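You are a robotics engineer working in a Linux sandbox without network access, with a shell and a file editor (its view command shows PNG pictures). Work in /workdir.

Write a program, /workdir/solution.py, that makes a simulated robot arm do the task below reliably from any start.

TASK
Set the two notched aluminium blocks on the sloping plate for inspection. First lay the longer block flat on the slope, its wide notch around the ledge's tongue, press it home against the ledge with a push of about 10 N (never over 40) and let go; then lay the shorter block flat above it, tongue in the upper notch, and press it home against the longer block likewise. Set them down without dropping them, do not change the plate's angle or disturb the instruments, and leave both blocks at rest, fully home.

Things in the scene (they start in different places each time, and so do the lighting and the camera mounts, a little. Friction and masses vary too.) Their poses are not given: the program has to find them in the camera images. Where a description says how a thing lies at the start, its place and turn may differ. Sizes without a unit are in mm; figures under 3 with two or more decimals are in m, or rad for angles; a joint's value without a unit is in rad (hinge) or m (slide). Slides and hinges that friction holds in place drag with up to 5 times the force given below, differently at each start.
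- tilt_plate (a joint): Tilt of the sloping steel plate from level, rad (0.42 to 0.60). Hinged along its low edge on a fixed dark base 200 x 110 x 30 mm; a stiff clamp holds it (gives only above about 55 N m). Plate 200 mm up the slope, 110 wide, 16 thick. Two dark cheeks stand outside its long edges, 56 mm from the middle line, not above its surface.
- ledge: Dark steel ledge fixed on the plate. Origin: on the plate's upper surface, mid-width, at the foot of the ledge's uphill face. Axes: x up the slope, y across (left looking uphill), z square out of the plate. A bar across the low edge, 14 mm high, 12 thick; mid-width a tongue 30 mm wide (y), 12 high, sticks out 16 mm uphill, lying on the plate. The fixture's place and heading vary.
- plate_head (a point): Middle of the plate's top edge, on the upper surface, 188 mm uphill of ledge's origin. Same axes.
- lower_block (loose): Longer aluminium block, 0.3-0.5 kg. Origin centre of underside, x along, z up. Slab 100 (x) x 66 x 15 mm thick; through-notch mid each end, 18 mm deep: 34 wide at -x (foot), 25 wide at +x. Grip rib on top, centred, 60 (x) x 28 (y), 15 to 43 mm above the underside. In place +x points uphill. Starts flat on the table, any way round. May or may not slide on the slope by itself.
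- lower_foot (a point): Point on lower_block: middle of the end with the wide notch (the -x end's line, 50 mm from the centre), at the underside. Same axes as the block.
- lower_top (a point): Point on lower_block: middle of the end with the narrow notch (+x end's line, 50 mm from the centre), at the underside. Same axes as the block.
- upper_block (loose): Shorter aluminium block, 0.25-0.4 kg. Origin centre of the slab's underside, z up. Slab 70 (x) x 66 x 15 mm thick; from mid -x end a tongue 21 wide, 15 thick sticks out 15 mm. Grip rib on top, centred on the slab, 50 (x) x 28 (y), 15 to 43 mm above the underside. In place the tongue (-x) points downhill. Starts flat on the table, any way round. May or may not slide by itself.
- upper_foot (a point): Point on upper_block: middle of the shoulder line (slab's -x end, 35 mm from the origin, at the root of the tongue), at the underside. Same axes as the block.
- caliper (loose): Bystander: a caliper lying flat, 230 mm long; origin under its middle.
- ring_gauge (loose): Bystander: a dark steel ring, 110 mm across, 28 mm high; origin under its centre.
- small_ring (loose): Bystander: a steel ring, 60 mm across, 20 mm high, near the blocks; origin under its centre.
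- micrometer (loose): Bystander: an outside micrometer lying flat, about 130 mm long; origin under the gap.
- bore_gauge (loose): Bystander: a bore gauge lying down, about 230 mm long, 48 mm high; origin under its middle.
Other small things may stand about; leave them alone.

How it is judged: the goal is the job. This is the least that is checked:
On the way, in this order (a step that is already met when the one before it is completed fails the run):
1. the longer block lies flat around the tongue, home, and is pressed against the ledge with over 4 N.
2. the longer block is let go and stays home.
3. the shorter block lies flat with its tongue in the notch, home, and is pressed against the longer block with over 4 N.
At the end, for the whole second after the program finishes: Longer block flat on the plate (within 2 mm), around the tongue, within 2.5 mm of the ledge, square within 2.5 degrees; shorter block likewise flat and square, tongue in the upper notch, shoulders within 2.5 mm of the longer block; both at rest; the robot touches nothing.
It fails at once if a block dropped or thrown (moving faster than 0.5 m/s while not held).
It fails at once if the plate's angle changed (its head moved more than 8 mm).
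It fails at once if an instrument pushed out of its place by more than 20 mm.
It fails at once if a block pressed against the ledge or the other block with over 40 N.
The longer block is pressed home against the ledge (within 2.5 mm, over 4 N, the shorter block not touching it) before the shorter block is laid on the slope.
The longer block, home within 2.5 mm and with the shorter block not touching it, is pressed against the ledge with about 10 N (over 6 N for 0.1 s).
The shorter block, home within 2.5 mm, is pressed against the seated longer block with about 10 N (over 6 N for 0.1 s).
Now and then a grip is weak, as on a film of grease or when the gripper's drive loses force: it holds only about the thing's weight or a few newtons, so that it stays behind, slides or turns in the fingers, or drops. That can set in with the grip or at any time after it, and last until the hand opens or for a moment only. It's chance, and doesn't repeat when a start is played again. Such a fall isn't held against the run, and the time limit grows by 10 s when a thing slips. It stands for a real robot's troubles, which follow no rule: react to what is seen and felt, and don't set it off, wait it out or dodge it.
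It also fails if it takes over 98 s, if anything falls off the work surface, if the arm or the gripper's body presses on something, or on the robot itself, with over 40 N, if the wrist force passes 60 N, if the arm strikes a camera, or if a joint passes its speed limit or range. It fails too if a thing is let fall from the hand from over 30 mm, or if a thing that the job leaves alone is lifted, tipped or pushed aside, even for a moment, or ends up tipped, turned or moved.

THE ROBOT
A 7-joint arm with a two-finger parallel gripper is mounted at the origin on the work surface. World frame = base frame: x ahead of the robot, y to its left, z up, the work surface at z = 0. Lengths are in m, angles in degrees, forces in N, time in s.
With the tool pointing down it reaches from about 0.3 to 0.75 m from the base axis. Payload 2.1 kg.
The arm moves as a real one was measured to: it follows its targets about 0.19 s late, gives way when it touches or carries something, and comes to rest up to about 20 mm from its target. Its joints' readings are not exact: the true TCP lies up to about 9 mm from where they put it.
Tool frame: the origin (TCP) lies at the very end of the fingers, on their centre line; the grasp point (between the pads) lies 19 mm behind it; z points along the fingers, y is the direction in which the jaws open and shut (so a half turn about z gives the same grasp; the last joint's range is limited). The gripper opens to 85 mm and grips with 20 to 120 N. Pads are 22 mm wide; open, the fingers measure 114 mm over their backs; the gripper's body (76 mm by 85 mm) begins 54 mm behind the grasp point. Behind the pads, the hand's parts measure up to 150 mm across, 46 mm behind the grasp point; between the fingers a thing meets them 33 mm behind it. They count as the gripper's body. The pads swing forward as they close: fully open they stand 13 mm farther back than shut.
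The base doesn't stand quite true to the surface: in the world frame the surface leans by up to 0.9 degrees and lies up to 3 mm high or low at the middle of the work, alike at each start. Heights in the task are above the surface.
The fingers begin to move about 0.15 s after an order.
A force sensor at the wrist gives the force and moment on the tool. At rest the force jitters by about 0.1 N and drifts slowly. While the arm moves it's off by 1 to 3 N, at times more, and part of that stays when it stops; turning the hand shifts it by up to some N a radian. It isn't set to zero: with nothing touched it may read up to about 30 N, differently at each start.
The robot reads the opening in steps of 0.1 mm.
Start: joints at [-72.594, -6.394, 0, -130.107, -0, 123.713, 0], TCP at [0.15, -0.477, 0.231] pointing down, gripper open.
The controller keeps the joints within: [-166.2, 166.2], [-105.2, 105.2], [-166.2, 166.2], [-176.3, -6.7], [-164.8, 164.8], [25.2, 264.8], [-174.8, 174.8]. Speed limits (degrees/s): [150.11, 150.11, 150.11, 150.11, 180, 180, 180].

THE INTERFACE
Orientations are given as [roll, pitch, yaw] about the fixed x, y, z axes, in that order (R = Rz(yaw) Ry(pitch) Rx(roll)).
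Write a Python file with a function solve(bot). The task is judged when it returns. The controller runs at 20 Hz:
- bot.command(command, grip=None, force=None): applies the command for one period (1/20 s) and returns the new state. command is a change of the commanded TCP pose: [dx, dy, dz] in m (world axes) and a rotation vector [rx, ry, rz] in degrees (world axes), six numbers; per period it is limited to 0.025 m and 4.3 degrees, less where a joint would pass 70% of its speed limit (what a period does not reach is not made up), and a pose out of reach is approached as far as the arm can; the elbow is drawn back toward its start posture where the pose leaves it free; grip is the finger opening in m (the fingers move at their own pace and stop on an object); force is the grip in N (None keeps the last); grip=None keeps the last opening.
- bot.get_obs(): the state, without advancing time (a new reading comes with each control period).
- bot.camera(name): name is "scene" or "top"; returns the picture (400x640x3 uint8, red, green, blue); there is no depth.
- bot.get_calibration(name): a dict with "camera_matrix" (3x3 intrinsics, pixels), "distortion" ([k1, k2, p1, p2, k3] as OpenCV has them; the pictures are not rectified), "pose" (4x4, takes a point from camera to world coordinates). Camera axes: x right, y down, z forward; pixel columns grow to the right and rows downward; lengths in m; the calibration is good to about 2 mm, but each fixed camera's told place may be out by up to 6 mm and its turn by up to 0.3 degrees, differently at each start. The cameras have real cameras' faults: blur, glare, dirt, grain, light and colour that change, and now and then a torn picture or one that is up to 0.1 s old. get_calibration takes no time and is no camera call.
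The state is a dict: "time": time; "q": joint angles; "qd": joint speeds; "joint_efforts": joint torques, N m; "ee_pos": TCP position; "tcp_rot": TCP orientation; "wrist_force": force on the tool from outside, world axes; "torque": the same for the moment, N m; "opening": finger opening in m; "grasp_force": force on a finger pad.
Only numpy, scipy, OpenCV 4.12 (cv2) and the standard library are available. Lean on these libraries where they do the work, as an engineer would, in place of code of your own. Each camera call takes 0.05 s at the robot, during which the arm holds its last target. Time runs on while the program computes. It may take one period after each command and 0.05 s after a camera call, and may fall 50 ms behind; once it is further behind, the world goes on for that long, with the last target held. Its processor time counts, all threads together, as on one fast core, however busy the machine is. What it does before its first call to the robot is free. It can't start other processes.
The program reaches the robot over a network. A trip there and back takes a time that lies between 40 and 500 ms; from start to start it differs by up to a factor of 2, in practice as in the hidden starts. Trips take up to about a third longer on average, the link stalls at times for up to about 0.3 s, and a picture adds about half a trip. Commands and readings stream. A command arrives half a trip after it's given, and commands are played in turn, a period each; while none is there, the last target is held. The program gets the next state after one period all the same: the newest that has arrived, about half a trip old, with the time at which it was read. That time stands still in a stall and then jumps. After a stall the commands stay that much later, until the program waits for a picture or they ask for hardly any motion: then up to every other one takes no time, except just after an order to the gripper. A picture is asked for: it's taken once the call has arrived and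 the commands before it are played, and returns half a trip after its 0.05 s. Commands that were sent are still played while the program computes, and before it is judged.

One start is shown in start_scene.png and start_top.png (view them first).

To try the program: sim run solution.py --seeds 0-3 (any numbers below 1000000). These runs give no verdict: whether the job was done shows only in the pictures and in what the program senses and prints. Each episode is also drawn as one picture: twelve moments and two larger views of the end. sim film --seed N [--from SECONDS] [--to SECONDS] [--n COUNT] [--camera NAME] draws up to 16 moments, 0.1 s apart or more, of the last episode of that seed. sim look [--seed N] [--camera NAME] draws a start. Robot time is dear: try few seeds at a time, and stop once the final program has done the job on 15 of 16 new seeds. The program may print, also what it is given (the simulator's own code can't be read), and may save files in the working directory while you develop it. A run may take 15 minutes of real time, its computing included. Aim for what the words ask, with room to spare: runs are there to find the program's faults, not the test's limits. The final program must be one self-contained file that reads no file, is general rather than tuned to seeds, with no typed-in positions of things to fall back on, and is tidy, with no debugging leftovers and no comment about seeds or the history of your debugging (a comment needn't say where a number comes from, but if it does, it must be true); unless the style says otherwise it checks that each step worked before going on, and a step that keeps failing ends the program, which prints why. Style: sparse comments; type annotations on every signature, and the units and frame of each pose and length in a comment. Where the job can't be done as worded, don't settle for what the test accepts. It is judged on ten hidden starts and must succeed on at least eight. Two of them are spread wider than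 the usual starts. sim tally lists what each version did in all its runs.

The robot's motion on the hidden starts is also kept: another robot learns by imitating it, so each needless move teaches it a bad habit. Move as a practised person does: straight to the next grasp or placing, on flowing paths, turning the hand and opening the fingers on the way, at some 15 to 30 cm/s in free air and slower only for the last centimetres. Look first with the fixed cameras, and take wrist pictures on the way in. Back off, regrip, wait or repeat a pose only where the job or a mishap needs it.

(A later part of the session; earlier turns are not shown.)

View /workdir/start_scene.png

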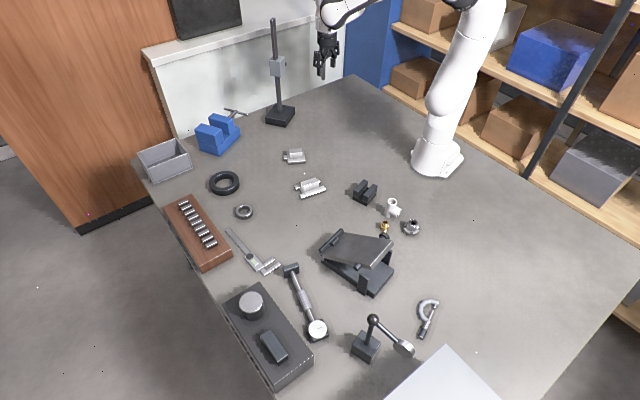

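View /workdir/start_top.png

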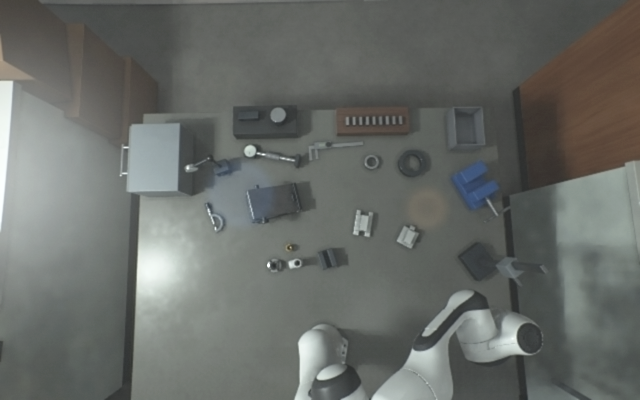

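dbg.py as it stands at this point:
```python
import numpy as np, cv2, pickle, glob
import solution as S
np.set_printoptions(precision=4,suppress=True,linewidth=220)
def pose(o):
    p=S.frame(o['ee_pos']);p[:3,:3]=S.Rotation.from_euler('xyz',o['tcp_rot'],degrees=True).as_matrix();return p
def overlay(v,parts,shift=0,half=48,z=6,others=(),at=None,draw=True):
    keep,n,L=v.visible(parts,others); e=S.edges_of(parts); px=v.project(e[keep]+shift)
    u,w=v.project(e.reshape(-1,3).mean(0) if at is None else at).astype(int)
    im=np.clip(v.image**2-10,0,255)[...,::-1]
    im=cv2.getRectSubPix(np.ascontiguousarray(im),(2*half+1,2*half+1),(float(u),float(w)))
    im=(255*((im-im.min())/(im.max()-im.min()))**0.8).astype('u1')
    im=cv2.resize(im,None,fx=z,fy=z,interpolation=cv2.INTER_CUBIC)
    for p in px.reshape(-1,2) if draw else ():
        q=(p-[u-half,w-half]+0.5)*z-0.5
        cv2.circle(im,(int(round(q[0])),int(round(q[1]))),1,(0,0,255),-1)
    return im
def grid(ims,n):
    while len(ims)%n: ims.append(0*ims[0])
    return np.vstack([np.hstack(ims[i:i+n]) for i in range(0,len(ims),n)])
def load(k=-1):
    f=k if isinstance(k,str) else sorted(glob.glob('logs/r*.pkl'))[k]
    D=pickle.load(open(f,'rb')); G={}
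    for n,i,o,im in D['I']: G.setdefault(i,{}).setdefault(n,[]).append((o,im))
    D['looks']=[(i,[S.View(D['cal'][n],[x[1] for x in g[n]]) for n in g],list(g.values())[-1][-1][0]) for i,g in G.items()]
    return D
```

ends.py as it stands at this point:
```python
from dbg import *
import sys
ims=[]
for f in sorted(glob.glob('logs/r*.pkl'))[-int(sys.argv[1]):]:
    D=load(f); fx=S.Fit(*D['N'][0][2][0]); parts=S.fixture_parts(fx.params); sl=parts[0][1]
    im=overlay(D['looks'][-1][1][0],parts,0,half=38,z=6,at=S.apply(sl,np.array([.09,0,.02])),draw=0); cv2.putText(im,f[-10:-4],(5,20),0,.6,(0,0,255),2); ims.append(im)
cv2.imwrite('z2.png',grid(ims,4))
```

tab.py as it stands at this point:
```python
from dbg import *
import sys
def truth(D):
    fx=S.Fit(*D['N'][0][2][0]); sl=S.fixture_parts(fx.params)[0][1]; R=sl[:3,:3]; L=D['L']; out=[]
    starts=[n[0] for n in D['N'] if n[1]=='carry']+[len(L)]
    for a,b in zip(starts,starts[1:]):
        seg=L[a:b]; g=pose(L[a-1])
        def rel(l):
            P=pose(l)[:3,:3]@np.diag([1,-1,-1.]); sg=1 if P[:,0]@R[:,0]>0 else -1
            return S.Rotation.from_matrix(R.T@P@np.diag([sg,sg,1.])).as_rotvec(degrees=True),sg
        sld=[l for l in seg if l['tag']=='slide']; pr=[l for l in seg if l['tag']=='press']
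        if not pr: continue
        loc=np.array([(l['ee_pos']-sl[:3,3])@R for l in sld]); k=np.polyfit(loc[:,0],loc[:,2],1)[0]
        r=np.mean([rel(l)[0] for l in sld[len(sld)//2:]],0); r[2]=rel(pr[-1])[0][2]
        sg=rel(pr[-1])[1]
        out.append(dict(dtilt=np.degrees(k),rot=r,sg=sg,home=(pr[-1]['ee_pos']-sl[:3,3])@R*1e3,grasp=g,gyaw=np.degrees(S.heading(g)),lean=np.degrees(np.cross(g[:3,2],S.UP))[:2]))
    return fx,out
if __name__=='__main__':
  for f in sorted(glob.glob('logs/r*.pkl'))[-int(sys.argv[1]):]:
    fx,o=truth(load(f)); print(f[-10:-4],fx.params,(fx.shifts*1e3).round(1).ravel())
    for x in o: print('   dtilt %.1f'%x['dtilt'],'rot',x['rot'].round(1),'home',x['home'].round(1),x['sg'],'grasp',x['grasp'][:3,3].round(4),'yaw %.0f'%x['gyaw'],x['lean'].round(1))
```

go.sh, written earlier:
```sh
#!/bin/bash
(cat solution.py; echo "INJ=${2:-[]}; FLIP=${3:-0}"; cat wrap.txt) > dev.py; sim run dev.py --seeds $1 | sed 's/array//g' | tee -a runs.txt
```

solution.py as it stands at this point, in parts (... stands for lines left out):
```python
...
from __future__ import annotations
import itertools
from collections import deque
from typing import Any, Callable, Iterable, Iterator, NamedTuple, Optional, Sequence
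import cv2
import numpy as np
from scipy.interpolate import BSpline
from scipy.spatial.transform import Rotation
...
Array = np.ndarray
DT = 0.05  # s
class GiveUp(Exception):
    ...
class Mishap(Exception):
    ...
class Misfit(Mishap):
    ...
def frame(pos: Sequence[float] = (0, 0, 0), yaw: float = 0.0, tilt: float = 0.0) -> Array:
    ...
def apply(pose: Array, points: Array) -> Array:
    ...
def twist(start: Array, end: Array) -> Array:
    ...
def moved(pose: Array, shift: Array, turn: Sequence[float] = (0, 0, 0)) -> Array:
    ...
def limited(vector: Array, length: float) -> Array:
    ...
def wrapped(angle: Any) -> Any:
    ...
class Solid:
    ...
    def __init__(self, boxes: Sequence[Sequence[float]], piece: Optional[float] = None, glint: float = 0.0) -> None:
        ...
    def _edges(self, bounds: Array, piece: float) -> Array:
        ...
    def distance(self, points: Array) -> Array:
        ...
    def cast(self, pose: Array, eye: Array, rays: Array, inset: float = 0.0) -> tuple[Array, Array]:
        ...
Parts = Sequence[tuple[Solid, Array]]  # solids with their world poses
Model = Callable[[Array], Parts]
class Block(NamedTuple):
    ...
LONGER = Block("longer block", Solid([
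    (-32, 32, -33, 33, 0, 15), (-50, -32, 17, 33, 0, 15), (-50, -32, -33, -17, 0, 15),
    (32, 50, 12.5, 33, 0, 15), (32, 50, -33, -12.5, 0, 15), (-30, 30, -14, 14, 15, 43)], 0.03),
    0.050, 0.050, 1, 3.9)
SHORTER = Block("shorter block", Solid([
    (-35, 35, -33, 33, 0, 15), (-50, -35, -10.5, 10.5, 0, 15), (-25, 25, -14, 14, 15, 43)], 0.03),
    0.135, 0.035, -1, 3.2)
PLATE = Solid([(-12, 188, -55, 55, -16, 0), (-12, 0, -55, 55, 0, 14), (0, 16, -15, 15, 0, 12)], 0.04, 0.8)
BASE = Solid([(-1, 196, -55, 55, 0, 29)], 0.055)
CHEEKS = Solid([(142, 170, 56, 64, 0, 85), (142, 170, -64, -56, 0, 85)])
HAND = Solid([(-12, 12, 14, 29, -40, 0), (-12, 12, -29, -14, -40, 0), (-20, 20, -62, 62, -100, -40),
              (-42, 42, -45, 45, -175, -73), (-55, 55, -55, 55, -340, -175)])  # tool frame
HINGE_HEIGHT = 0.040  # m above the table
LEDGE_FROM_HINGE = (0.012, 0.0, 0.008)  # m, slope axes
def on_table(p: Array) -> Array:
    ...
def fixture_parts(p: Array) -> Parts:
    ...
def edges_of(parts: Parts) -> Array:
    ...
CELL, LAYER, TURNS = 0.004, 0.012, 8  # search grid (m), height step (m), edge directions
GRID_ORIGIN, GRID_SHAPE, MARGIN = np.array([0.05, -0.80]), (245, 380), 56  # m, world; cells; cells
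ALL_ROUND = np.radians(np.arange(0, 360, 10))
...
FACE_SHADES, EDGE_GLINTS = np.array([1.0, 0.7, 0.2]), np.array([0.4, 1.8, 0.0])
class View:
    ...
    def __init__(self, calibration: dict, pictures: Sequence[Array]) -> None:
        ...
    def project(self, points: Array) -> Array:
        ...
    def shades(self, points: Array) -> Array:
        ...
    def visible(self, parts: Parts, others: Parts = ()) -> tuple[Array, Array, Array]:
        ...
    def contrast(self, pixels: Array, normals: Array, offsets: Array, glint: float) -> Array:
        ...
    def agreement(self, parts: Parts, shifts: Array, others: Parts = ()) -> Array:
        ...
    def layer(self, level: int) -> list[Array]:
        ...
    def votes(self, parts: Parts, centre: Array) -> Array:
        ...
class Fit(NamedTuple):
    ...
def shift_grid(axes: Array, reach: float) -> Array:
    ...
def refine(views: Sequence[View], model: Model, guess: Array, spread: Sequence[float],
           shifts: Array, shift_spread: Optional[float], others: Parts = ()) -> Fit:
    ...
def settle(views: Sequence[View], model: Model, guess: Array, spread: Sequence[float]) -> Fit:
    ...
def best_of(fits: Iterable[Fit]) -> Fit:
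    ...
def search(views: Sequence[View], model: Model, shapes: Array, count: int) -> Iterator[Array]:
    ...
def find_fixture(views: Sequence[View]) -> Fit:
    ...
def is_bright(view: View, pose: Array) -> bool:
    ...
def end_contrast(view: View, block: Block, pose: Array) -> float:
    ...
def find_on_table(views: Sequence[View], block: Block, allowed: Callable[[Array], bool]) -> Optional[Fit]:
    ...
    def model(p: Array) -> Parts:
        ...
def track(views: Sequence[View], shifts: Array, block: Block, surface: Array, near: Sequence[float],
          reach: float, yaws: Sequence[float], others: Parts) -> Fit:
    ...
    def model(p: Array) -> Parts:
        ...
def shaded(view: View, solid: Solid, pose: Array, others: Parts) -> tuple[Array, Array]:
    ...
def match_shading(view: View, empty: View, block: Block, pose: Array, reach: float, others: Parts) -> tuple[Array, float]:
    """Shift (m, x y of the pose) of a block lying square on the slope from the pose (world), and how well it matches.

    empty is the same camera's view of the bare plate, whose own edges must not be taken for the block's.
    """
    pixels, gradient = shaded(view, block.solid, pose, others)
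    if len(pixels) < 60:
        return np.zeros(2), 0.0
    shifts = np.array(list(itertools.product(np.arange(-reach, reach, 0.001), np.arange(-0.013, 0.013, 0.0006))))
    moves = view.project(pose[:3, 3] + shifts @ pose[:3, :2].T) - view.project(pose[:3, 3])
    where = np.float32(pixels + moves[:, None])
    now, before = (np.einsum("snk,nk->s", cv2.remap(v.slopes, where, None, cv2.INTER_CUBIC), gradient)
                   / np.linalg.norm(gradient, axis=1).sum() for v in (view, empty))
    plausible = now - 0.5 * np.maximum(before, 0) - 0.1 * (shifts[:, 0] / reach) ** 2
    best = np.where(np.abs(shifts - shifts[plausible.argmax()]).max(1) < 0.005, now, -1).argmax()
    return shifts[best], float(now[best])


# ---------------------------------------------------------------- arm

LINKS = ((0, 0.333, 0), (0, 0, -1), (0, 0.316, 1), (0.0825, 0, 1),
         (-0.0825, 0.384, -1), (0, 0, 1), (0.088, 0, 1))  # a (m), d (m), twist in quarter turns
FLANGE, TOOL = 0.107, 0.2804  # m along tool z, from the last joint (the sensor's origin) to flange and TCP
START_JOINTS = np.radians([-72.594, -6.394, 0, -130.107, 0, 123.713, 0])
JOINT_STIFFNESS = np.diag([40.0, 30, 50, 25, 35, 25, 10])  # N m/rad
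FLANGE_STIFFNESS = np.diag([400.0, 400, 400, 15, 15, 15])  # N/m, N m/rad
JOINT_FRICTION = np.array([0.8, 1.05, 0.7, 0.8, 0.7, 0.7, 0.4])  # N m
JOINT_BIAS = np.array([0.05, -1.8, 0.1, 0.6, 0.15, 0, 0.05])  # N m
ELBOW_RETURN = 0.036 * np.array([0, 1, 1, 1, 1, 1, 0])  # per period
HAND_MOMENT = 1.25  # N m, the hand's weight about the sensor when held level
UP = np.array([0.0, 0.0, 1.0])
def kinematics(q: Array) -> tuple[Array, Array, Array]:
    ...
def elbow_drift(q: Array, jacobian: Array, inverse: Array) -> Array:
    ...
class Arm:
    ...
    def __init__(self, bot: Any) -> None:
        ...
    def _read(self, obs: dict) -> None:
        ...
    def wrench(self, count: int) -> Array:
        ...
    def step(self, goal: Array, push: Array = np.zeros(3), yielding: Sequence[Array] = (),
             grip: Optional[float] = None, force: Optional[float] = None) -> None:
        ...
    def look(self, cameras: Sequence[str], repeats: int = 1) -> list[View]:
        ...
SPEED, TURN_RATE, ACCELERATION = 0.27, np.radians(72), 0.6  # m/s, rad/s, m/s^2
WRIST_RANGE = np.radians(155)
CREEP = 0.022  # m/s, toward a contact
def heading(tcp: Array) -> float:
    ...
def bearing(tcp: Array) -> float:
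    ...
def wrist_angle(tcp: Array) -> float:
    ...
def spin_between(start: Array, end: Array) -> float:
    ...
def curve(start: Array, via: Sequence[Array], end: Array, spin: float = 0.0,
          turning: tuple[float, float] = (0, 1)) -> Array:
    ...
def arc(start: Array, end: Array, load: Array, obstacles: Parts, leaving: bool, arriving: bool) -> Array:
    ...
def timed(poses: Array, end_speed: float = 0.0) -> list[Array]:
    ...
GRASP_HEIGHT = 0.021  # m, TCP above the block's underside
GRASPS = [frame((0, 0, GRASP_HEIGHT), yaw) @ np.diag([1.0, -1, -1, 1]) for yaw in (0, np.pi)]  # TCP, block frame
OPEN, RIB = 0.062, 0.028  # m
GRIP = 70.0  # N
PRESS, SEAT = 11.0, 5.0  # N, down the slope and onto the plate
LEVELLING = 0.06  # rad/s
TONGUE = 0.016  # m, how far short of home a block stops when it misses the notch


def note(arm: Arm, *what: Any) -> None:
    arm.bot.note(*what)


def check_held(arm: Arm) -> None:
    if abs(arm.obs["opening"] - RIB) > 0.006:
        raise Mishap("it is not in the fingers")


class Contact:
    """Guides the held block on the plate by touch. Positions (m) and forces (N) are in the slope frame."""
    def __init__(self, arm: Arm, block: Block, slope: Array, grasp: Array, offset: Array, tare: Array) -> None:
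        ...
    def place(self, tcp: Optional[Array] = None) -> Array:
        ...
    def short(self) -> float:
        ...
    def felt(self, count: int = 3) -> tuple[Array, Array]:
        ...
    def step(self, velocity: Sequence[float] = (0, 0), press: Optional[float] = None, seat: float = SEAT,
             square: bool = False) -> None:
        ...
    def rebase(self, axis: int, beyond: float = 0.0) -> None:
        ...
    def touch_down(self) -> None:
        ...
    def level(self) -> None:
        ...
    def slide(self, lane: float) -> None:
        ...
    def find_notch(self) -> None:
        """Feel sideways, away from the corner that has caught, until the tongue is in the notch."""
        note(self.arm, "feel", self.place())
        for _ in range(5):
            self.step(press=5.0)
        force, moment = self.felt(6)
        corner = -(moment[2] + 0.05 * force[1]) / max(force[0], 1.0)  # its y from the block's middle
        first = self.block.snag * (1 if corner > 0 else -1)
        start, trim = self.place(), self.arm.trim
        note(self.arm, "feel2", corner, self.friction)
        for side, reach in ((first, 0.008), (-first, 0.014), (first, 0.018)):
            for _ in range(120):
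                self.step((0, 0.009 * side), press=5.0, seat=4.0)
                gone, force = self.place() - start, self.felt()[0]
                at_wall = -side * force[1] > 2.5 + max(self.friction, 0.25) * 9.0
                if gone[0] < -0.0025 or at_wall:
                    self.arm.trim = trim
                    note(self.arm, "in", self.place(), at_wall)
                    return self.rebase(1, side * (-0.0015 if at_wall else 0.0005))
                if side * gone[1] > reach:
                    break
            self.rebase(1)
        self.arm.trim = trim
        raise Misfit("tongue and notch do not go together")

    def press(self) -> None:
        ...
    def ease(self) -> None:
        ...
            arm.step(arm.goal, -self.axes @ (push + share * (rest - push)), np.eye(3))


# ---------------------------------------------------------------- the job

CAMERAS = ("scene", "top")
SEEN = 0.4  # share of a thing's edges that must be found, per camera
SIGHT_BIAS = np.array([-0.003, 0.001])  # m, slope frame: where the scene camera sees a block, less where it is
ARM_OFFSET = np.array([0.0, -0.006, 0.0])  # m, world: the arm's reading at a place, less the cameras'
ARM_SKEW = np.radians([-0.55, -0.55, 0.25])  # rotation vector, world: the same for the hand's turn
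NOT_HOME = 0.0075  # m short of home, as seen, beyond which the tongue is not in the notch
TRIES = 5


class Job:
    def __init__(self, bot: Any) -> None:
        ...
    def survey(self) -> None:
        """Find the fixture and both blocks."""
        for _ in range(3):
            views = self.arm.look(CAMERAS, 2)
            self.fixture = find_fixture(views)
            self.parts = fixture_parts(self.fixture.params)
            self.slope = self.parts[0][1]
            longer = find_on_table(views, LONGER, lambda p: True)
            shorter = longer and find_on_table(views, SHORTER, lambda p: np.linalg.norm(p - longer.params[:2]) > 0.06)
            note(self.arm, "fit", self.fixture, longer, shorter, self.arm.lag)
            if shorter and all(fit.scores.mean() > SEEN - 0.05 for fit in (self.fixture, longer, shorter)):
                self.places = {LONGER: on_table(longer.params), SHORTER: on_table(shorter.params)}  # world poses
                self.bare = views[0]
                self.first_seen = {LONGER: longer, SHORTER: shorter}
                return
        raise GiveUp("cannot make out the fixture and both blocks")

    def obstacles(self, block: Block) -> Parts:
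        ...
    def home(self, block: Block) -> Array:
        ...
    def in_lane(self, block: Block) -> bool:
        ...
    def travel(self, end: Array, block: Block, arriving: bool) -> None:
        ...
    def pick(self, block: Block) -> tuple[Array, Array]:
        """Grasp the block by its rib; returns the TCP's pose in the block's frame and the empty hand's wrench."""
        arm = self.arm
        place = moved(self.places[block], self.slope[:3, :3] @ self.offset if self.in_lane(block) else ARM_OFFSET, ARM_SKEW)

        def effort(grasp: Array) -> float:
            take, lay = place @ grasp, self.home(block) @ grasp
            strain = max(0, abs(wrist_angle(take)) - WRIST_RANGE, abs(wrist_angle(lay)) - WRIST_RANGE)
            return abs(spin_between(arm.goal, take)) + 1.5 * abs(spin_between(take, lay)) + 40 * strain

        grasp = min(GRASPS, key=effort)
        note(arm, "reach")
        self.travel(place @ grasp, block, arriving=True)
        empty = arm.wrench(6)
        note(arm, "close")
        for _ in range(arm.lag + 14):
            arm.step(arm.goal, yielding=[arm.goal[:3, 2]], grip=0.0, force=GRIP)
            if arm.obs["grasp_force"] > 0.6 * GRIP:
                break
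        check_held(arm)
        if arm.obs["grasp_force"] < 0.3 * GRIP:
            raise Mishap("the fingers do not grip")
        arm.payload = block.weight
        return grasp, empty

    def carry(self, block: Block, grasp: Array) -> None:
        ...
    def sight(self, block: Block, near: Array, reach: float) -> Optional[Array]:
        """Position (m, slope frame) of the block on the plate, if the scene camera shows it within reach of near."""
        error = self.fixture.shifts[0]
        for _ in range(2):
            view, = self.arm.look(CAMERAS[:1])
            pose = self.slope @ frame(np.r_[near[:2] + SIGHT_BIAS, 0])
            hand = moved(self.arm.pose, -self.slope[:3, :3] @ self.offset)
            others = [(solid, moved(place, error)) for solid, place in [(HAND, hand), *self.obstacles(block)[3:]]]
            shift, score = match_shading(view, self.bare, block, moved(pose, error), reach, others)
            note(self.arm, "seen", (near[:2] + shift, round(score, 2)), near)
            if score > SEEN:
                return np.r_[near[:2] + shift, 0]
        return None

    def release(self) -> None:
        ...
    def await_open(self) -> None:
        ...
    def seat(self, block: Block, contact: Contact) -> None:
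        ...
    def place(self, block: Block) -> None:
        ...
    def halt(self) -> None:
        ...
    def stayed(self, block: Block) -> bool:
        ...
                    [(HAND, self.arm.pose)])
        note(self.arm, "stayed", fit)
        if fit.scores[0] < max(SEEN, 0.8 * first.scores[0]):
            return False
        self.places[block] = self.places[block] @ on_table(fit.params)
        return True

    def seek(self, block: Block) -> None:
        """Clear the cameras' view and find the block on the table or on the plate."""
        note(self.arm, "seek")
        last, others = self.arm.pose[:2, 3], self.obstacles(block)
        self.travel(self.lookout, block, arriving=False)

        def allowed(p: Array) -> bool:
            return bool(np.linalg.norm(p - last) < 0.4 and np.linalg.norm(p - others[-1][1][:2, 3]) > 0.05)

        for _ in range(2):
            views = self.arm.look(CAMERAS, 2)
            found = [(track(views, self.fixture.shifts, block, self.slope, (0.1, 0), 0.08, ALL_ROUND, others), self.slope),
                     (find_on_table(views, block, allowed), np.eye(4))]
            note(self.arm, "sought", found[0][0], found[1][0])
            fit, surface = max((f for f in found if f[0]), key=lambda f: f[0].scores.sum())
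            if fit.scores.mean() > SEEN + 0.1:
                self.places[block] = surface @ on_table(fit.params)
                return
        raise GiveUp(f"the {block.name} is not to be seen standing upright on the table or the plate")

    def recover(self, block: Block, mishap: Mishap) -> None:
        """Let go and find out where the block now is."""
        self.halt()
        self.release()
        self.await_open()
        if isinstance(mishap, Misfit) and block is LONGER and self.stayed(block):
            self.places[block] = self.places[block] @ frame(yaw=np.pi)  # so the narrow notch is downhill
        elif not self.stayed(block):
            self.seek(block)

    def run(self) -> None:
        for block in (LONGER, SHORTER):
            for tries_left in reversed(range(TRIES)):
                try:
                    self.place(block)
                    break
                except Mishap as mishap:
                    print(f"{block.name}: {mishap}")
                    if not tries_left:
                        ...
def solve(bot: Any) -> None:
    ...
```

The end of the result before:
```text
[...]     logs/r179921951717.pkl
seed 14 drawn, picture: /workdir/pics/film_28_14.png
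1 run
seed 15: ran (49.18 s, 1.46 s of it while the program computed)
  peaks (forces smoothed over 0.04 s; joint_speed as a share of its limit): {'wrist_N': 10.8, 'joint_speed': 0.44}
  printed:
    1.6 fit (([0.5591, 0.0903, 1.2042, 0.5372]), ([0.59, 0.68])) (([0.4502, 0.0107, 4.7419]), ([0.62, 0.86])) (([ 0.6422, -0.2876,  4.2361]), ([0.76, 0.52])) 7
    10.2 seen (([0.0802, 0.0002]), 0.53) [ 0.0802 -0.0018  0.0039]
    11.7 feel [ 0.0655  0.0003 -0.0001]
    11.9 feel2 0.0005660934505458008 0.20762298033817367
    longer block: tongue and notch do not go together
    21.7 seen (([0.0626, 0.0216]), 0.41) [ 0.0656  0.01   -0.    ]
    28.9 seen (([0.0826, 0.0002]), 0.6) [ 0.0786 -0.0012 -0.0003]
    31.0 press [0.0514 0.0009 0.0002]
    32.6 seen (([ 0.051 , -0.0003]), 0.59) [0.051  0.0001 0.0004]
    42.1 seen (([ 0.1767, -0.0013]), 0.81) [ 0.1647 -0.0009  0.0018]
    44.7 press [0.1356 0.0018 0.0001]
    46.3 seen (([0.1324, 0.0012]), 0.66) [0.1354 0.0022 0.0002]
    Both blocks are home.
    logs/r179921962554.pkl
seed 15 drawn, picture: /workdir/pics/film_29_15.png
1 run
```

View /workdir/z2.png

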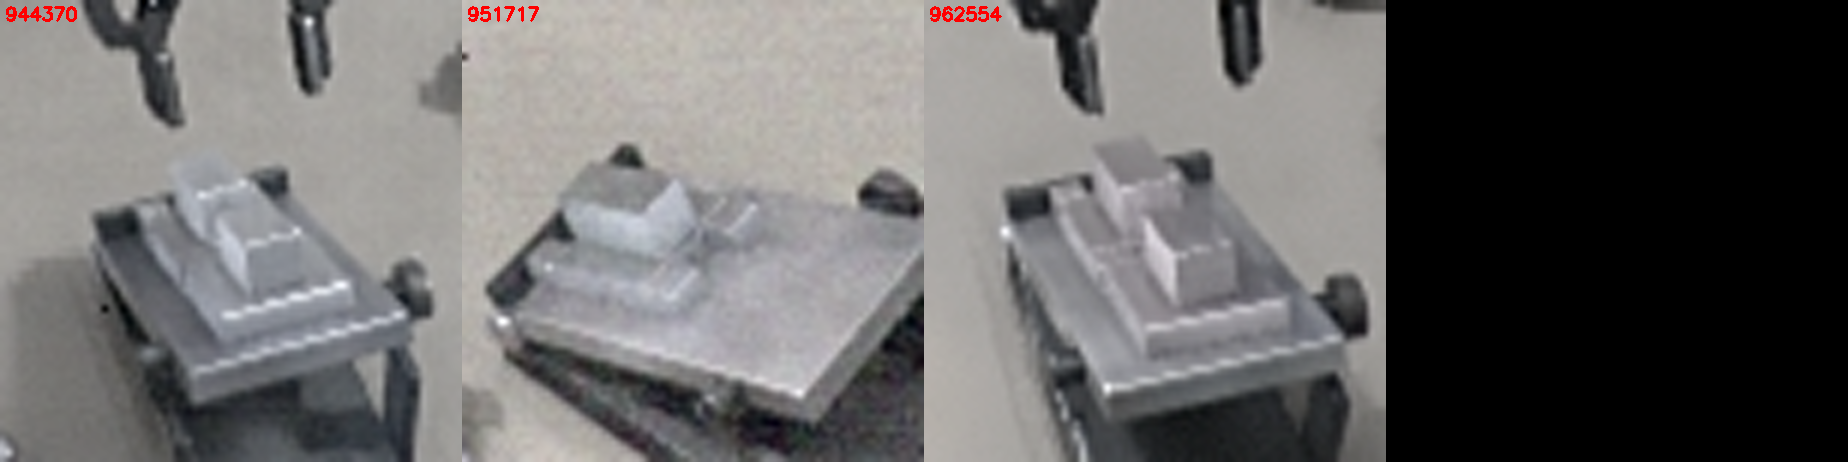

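```bash
cd /workdir; cat > t15.py <<'E'
from dbg import *
N=[];M=[]
for f in sorted(glob.glob('logs/r*.pkl'))[5:]:
    D=load(f); fx=S.Fit(*D['N'][0][2][0]); parts=S.fixture_parts(fx.params); sl=parts[0][1]; V0=D['looks'][0][1]; sh=fx.shifts[0]
    a=[S.View(D['cal']['scene'],[x[3]]) for x in D['I'][:3] if x[0]=='scene']
    N.append([S.match_shading(a[0],a[1],B,S.moved(sl@S.frame((u,0,0)),sh),.03,[(S.HAND,S.frame((0,0,-1)))])[1] for B,u in((S.LONGER,.06),(S.SHORTER,.14))]+[S.match_shading(D['looks'][2][1][0],V0[0],S.SHORTER,S.moved(sl@S.frame((.14,0,0)),sh),.03,[(S.HAND,pose(D['looks'][2][2])),(S.LONGER.solid,sl@S.frame((.05,0,0)))])[1]])
    M.append([S.track(V0,fx.shifts,B,sl,np.array((.1,0)),.08,S.ALL_ROUND[::2],parts).scores.mean() for B in(S.LONGER,S.SHORTER)])
print(np.round(N,2).T,np.round(M,2).T,sep='\n')
E
OMP_NUM_THREADS=1 python3 t15.py
```

```text
[[ 0.19  0.01  0.19  0.08  0.12 -0.03  0.09  0.09 -0.03  0.09 -0.03  0.06  0.02]
 [ 0.03  0.04  0.14  0.27  0.37  0.48  0.37  0.35  0.14  0.46  0.14  0.27  0.19]
 [ 0.3   0.18  0.13  0.18  0.36  0.49  0.19  0.28  0.35  0.25  0.27  0.31  0.31]]
[[0.26 0.25 0.25 0.34 0.29 0.25 0.3  0.25 0.27 0.23 0.27 0.29 0.24]
 [0.23 0.28 0.28 0.29 0.33 0.24 0.35 0.23 0.33 0.3  0.33 0.26 0.25]]
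```

```bash
cd /workdir; python3 - <<'E'
s=open('solution.py').read()
def rep(a,b,n=1):
    global s
    assert s.count(a)==n,(a,s.count(a))
    s=s.replace(a,b)
def between(a,b,new):
    global s
    i=s.index(a); j=s.index(b,i) if b else len(s)
    s=s[:i]+new+s[j:]
between("    plausible = now","\n\n# ---------------------------------------------------------------- arm",'''    new = now - 0.5 * np.maximum(before, 0)
    rough = np.argmax(new - 0.1 * (shifts[:, 0] / reach) ** 2)
    best = np.where(np.abs(shifts - shifts[rough]).max(1) < 0.005, now, -1).argmax()
    return shifts[best], float(new[rough])
''')
rep("            if score > SEEN:","            if score > SHADED:")
rep("SIGHT_BIAS = ","SHADED = 0.27  # least match of a block's shading on the slope\nSIGHT_BIAS = ")
rep("fit.scores.mean() > SEEN + 0.1","fit.scores.mean() > SEEN")
rep('''            self.rebase(1)
        self.arm.trim = trim
''','''            self.rebase(1)
        for _ in range(40):
            self.step((0, np.clip((start - self.place(self.arm.goal))[1] / DT, -0.015, 0.015)), press=3.0, seat=4.0)
        self.arm.trim = trim
''')
rep("        arm.payload = block.weight\n        return grasp","        arm.payload, self.grasp = block.weight, grasp\n        return grasp")
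between("    def seek(","    def run(",'''    def seek(self, block: Block) -> None:
        """Clear the cameras' view and find the block on the table or on the plate."""
        note(self.arm, "seek")
        last, others = self.arm.pose @ np.linalg.inv(self.grasp), self.obstacles(block)
        facing = last[:3, 0] @ self.slope[:3, :3]
        yaws = ALL_ROUND[np.cos(ALL_ROUND - np.arctan2(facing[1], facing[0])) > 0]
        self.travel(self.lookout, block, arriving=False)

        def allowed(p: Array) -> bool:
            return bool(np.linalg.norm(p - last[:2, 3]) < 0.4 and np.linalg.norm(p - others[-1][1][:2, 3]) > 0.05)

        for _ in range(2):
            views = self.arm.look(CAMERAS, 2)
            on_plate = track(views, self.fixture.shifts, block, self.slope, np.array([0.1, 0]), 0.08, yaws, others)
            found = [(on_plate, self.slope), (find_on_table(views, block, allowed), np.eye(4))]
            note(self.arm, "sought", found[0][0], found[1][0])
            fit, surface = max((f for f in found if f[0]), key=lambda f: f[0].scores.sum())
            if fit.scores.mean() > SEEN:
                self.places[block] = surface @ on_table(fit.params)
                return
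        raise GiveUp(f"the {block.name} is not to be seen standing upright on the table or the plate")

    def recover(self, block: Block, mishap: Mishap) -> None:
        """Let go and find out where the block now is."""
        between_fingers = holds_rib(self.arm)
        self.halt()
        self.release()
        self.await_open()
        if not self.stayed(block) and not between_fingers:
            self.seek(block)
        if isinstance(mishap, Misfit) and block is LONGER:
            self.places[block] = self.places[block] @ frame(yaw=np.pi)  # it must be the narrow notch that is downhill

''')
rep('''def check_held(arm: Arm) -> None:
    if abs(arm.obs["opening"] - RIB) > 0.006:''','''def holds_rib(arm: Arm) -> bool:
    return abs(arm.obs["opening"] - RIB) < 0.006


def check_held(arm: Arm) -> None:
    if not holds_rib(arm):''')
rep("        note(arm, \"reach\")\n","        self.grasp = grasp\n        note(arm, \"reach\")\n")
rep("arm.payload, self.grasp = block.weight, grasp","arm.payload = block.weight")
open('solution.py','w').write(s)
E
./go.sh 14 "[('loose','press',1,0),('stay','close',3,0)]"; ./go.sh 16 "[('drop','carry',1,22)]";./go.sh 17 "[('drop','descend',1,0),('drop','descend',2,0)]"; python3 ends.py 3
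```

View /workdir/z2.png

```text
seed 14: ran (38.98 s, 1.77 s of it while the program computed)
  peaks (forces smoothed over 0.04 s; joint_speed as a share of its limit): {'wrist_N': 12.37, 'joint_speed': 0.38}
  printed:
    2.1 fit (([0.6651, 0.1221, 1.8618, 0.5454]), ([0.63, 0.57])) (([ 0.5402, -0.3204,  2.2525]), ([0.47, 0.71])) (([ 0.6021, -0.1894,  5.0403]), ([0.54, 0.75])) 7
    10.2 seen (([0.0799, 0.0004]), 0.34) [ 0.0779 -0.001   0.0062]
    12.1 press [0.0511 0.0008 0.0004]
    INJECT loose 12.0667 [0.6558 0.1489 0.1024]
    longer block: it gives way under the push
    13.9 seen (([ 0.052 , -0.0002]), 0.33) [0.05   0.0008 0.    ]
    15.6 seen (([ 0.0513, -0.0004]), 0.38) [0.0523 0.0006 0.0006]
    16.4 press [ 0.051  -0.0008  0.0002]
    18.1 seen (([0.05, 0.  ]), 0.38) [ 0.051  -0.0008  0.0004]
    INJECT stay 20.6417 [ 0.5974 -0.1935  0.025 ]
    shorter block: it is not in the fingers
    23.4 stayed (([ 0.0004, -0.004 ,  0.014 ]), ([0.53]))
    31.3 seen (([ 0.1794, -0.0043]), 0.4) [ 0.1634 -0.0039  0.0032]
    34.0 press [0.1364 0.0001 0.0005]
    36.0 seen (([0.1383, 0.0002]), 0.54) [0.1363 0.     0.0008]
    Both blocks are home.
    logs/r179921977765.pkl
seed 14 drawn, picture: /workdir/pics/film_30_14.png
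1 run
seed 16: ran (27.01 s, 2.32 s of it while the program computed)
  peaks (forces smoothed over 0.04 s; joint_speed as a share of its limit): {'wrist_N': 8.66, 'joint_speed': 0.41}
  printed:
    2.3 fit (([0.6138, 0.126 , 1.4512, 0.5415]), ([0.49, 0.57])) (([ 0.4459, -0.2495,  0.0737]), ([0.35, 0.75])) (([ 0.5052, -0.0752,  1.3654]), ([0.66, 0.66])) 7
    INJECT drop 6.7 [ 0.4733 -0.1817  0.1251]
    longer block: it is not in the fingers
    8.5 stayed (([0.0025, 0.0191, 0.1547]), ([0.03]))
    14.2 sought (([ 0.1433, -0.0619,  6.1798]), ([0.21, 0.29])) (([ 0.6813, -0.0376,  2.7311]), ([0.42, 0.54]))
    longer block: it is not in the fingers
    19.0 stayed (([-0.0019, -0.0057,  0.0063]), ([0.38]))
    23.9 sought (([ 0.1432, -0.0625,  6.1942]), ([0.22, 0.28])) (([ 0.7897, -0.0945,  1.5167]), ([0.27, 0.27]))
    25.2 sought (([ 0.1443, -0.0617,  6.1531]), ([0.22, 0.28])) (([0.7247, 0.2058, 7.7241]), ([0.22, 0.29]))
    Stopped: the longer block is not to be seen standing upright on the table or the plate.
    logs/r179921985645.pkl
seed 16 drawn, picture: /workdir/pics/film_31_16.png
1 run
seed 17: ran (37.82 s, 1.79 s of it while the program computed)
  peaks (forces smoothed over 0.04 s; joint_speed as a share of its limit): {'wrist_N': 12.0, 'joint_speed': 0.48}
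  printed:
    2.3 fit (([0.5934, 0.0803, 1.464 , 0.5005]), ([0.69, 0.68])) (([ 0.408 , -0.3622,  0.746 ]), ([0.63, 0.74])) (([ 0.4979, -0.0149,  4.9193]), ([0.6 , 0.69])) 8
    INJECT drop 8.3833 [0.591  0.1245 0.139 ]
    9.9 seen (([0.07  , 0.0006]), 0.65) [ 0.081  -0.0038  0.016 ]
    11.5 press [ 0.0546 -0.0013  0.0007]
    13.2 seen (([0.0546, 0.0007]), 0.74) [ 0.0546 -0.0007  0.0008]
    INJECT drop 19.425 [0.5999 0.1965 0.1808]
    20.8 seen (([ 0.1596, -0.0006]), 0.51) [ 0.1666 -0.0026  0.0166]
    23.7 feel [ 0.1578 -0.0001  0.0007]
    23.9 feel2 0.009928197537067807 0.6
    25.2 in [ 0.1535 -0.007   0.0005] False
    26.4 press [ 0.1461 -0.0088  0.0008]
    28.8 seen (([ 0.1427, -0.0034]), 0.76) [ 0.1457 -0.0072  0.0008]
    shorter block: it is not home
    29.7 seen (([ 0.1417, -0.0013]), 0.78) [ 0.1447 -0.0075 -0.    ]
    31.7 seen (([ 0.1421, -0.0008]), 0.78) [ 0.1411 -0.0016 -0.0009]
    32.6 press [ 0.1418 -0.0019  0.0005]
    34.8 seen (([ 0.1417, -0.0006]), 0.78) [ 0.1417 -0.002   0.0001]
    Both blocks are home.
    logs/r179921994926.pkl
seed 17 drawn, picture: /workdir/pics/film_32_17.png
1 run
```

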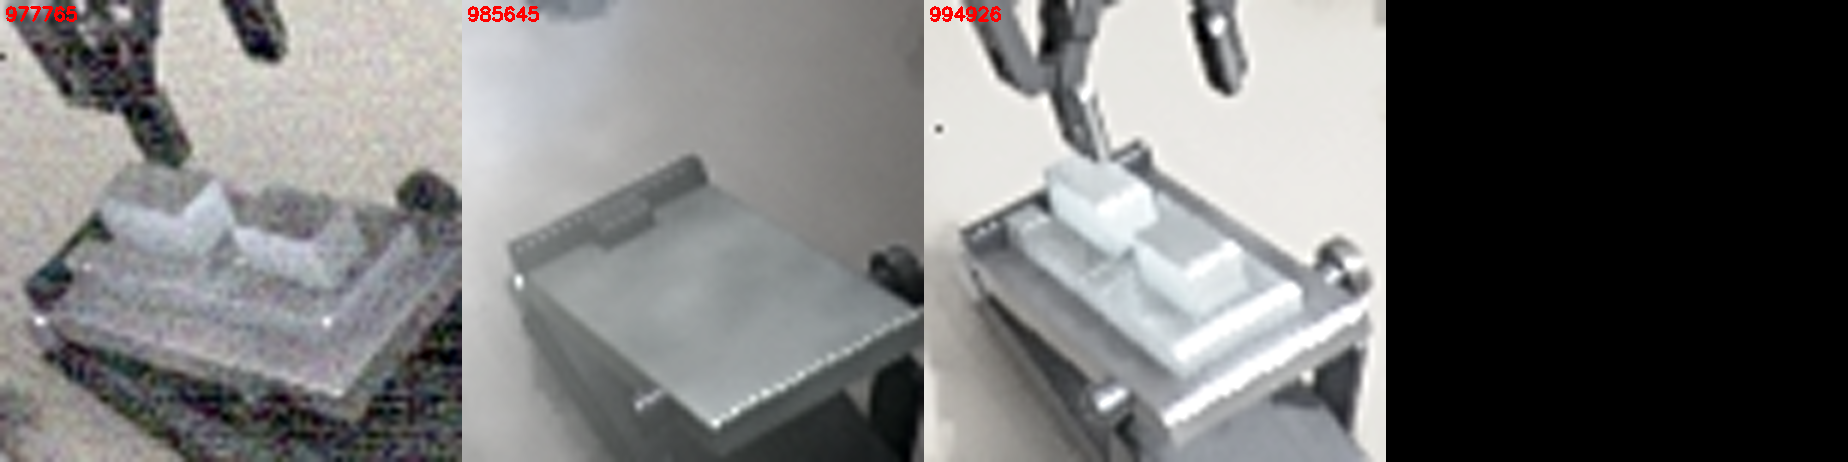

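```bash
cd /workdir; sim film --seed 16 --from 6.6 --to 8.2 --n 12 --camera scene; python3 - <<'E'
from dbg import *
D=load('logs/r179921985645.pkl'); I=D['I']
ims=[cv2.resize(I[k][3][100:300,170:470,::-1],None,fx=3,fy=3,interpolation=cv2.INTER_CUBIC) for k in (5,6,-2,-1)]
cv2.imwrite('z2.png',grid(ims,2))
E
python3 show.py logs/r179921994926.pkl 7 36; python3 tab.py 1
```

View /workdir/z2.png

View /workdir/z1.png

```text
picture: /workdir/pics/part_0_16.png
994926 [0.5934 0.0803 1.464  0.5005] [ 6.6 -3.1 -4.1 -6.6  3.2  0.4]
   dtilt -2.2 rot [-0.5  0.3  1.1] home [59.7 -4.3 40.7] -1 grasp [ 0.409  -0.3683  0.0218] yaw -137 [-0.5 -0.6]
   dtilt 35.8 rot [-0.4  0.2  0.2] home [135.3  -5.3  23.1] 1 grasp [ 0.499  -0.0204  0.022 ] yaw -78 [-0.6 -0.7]
```

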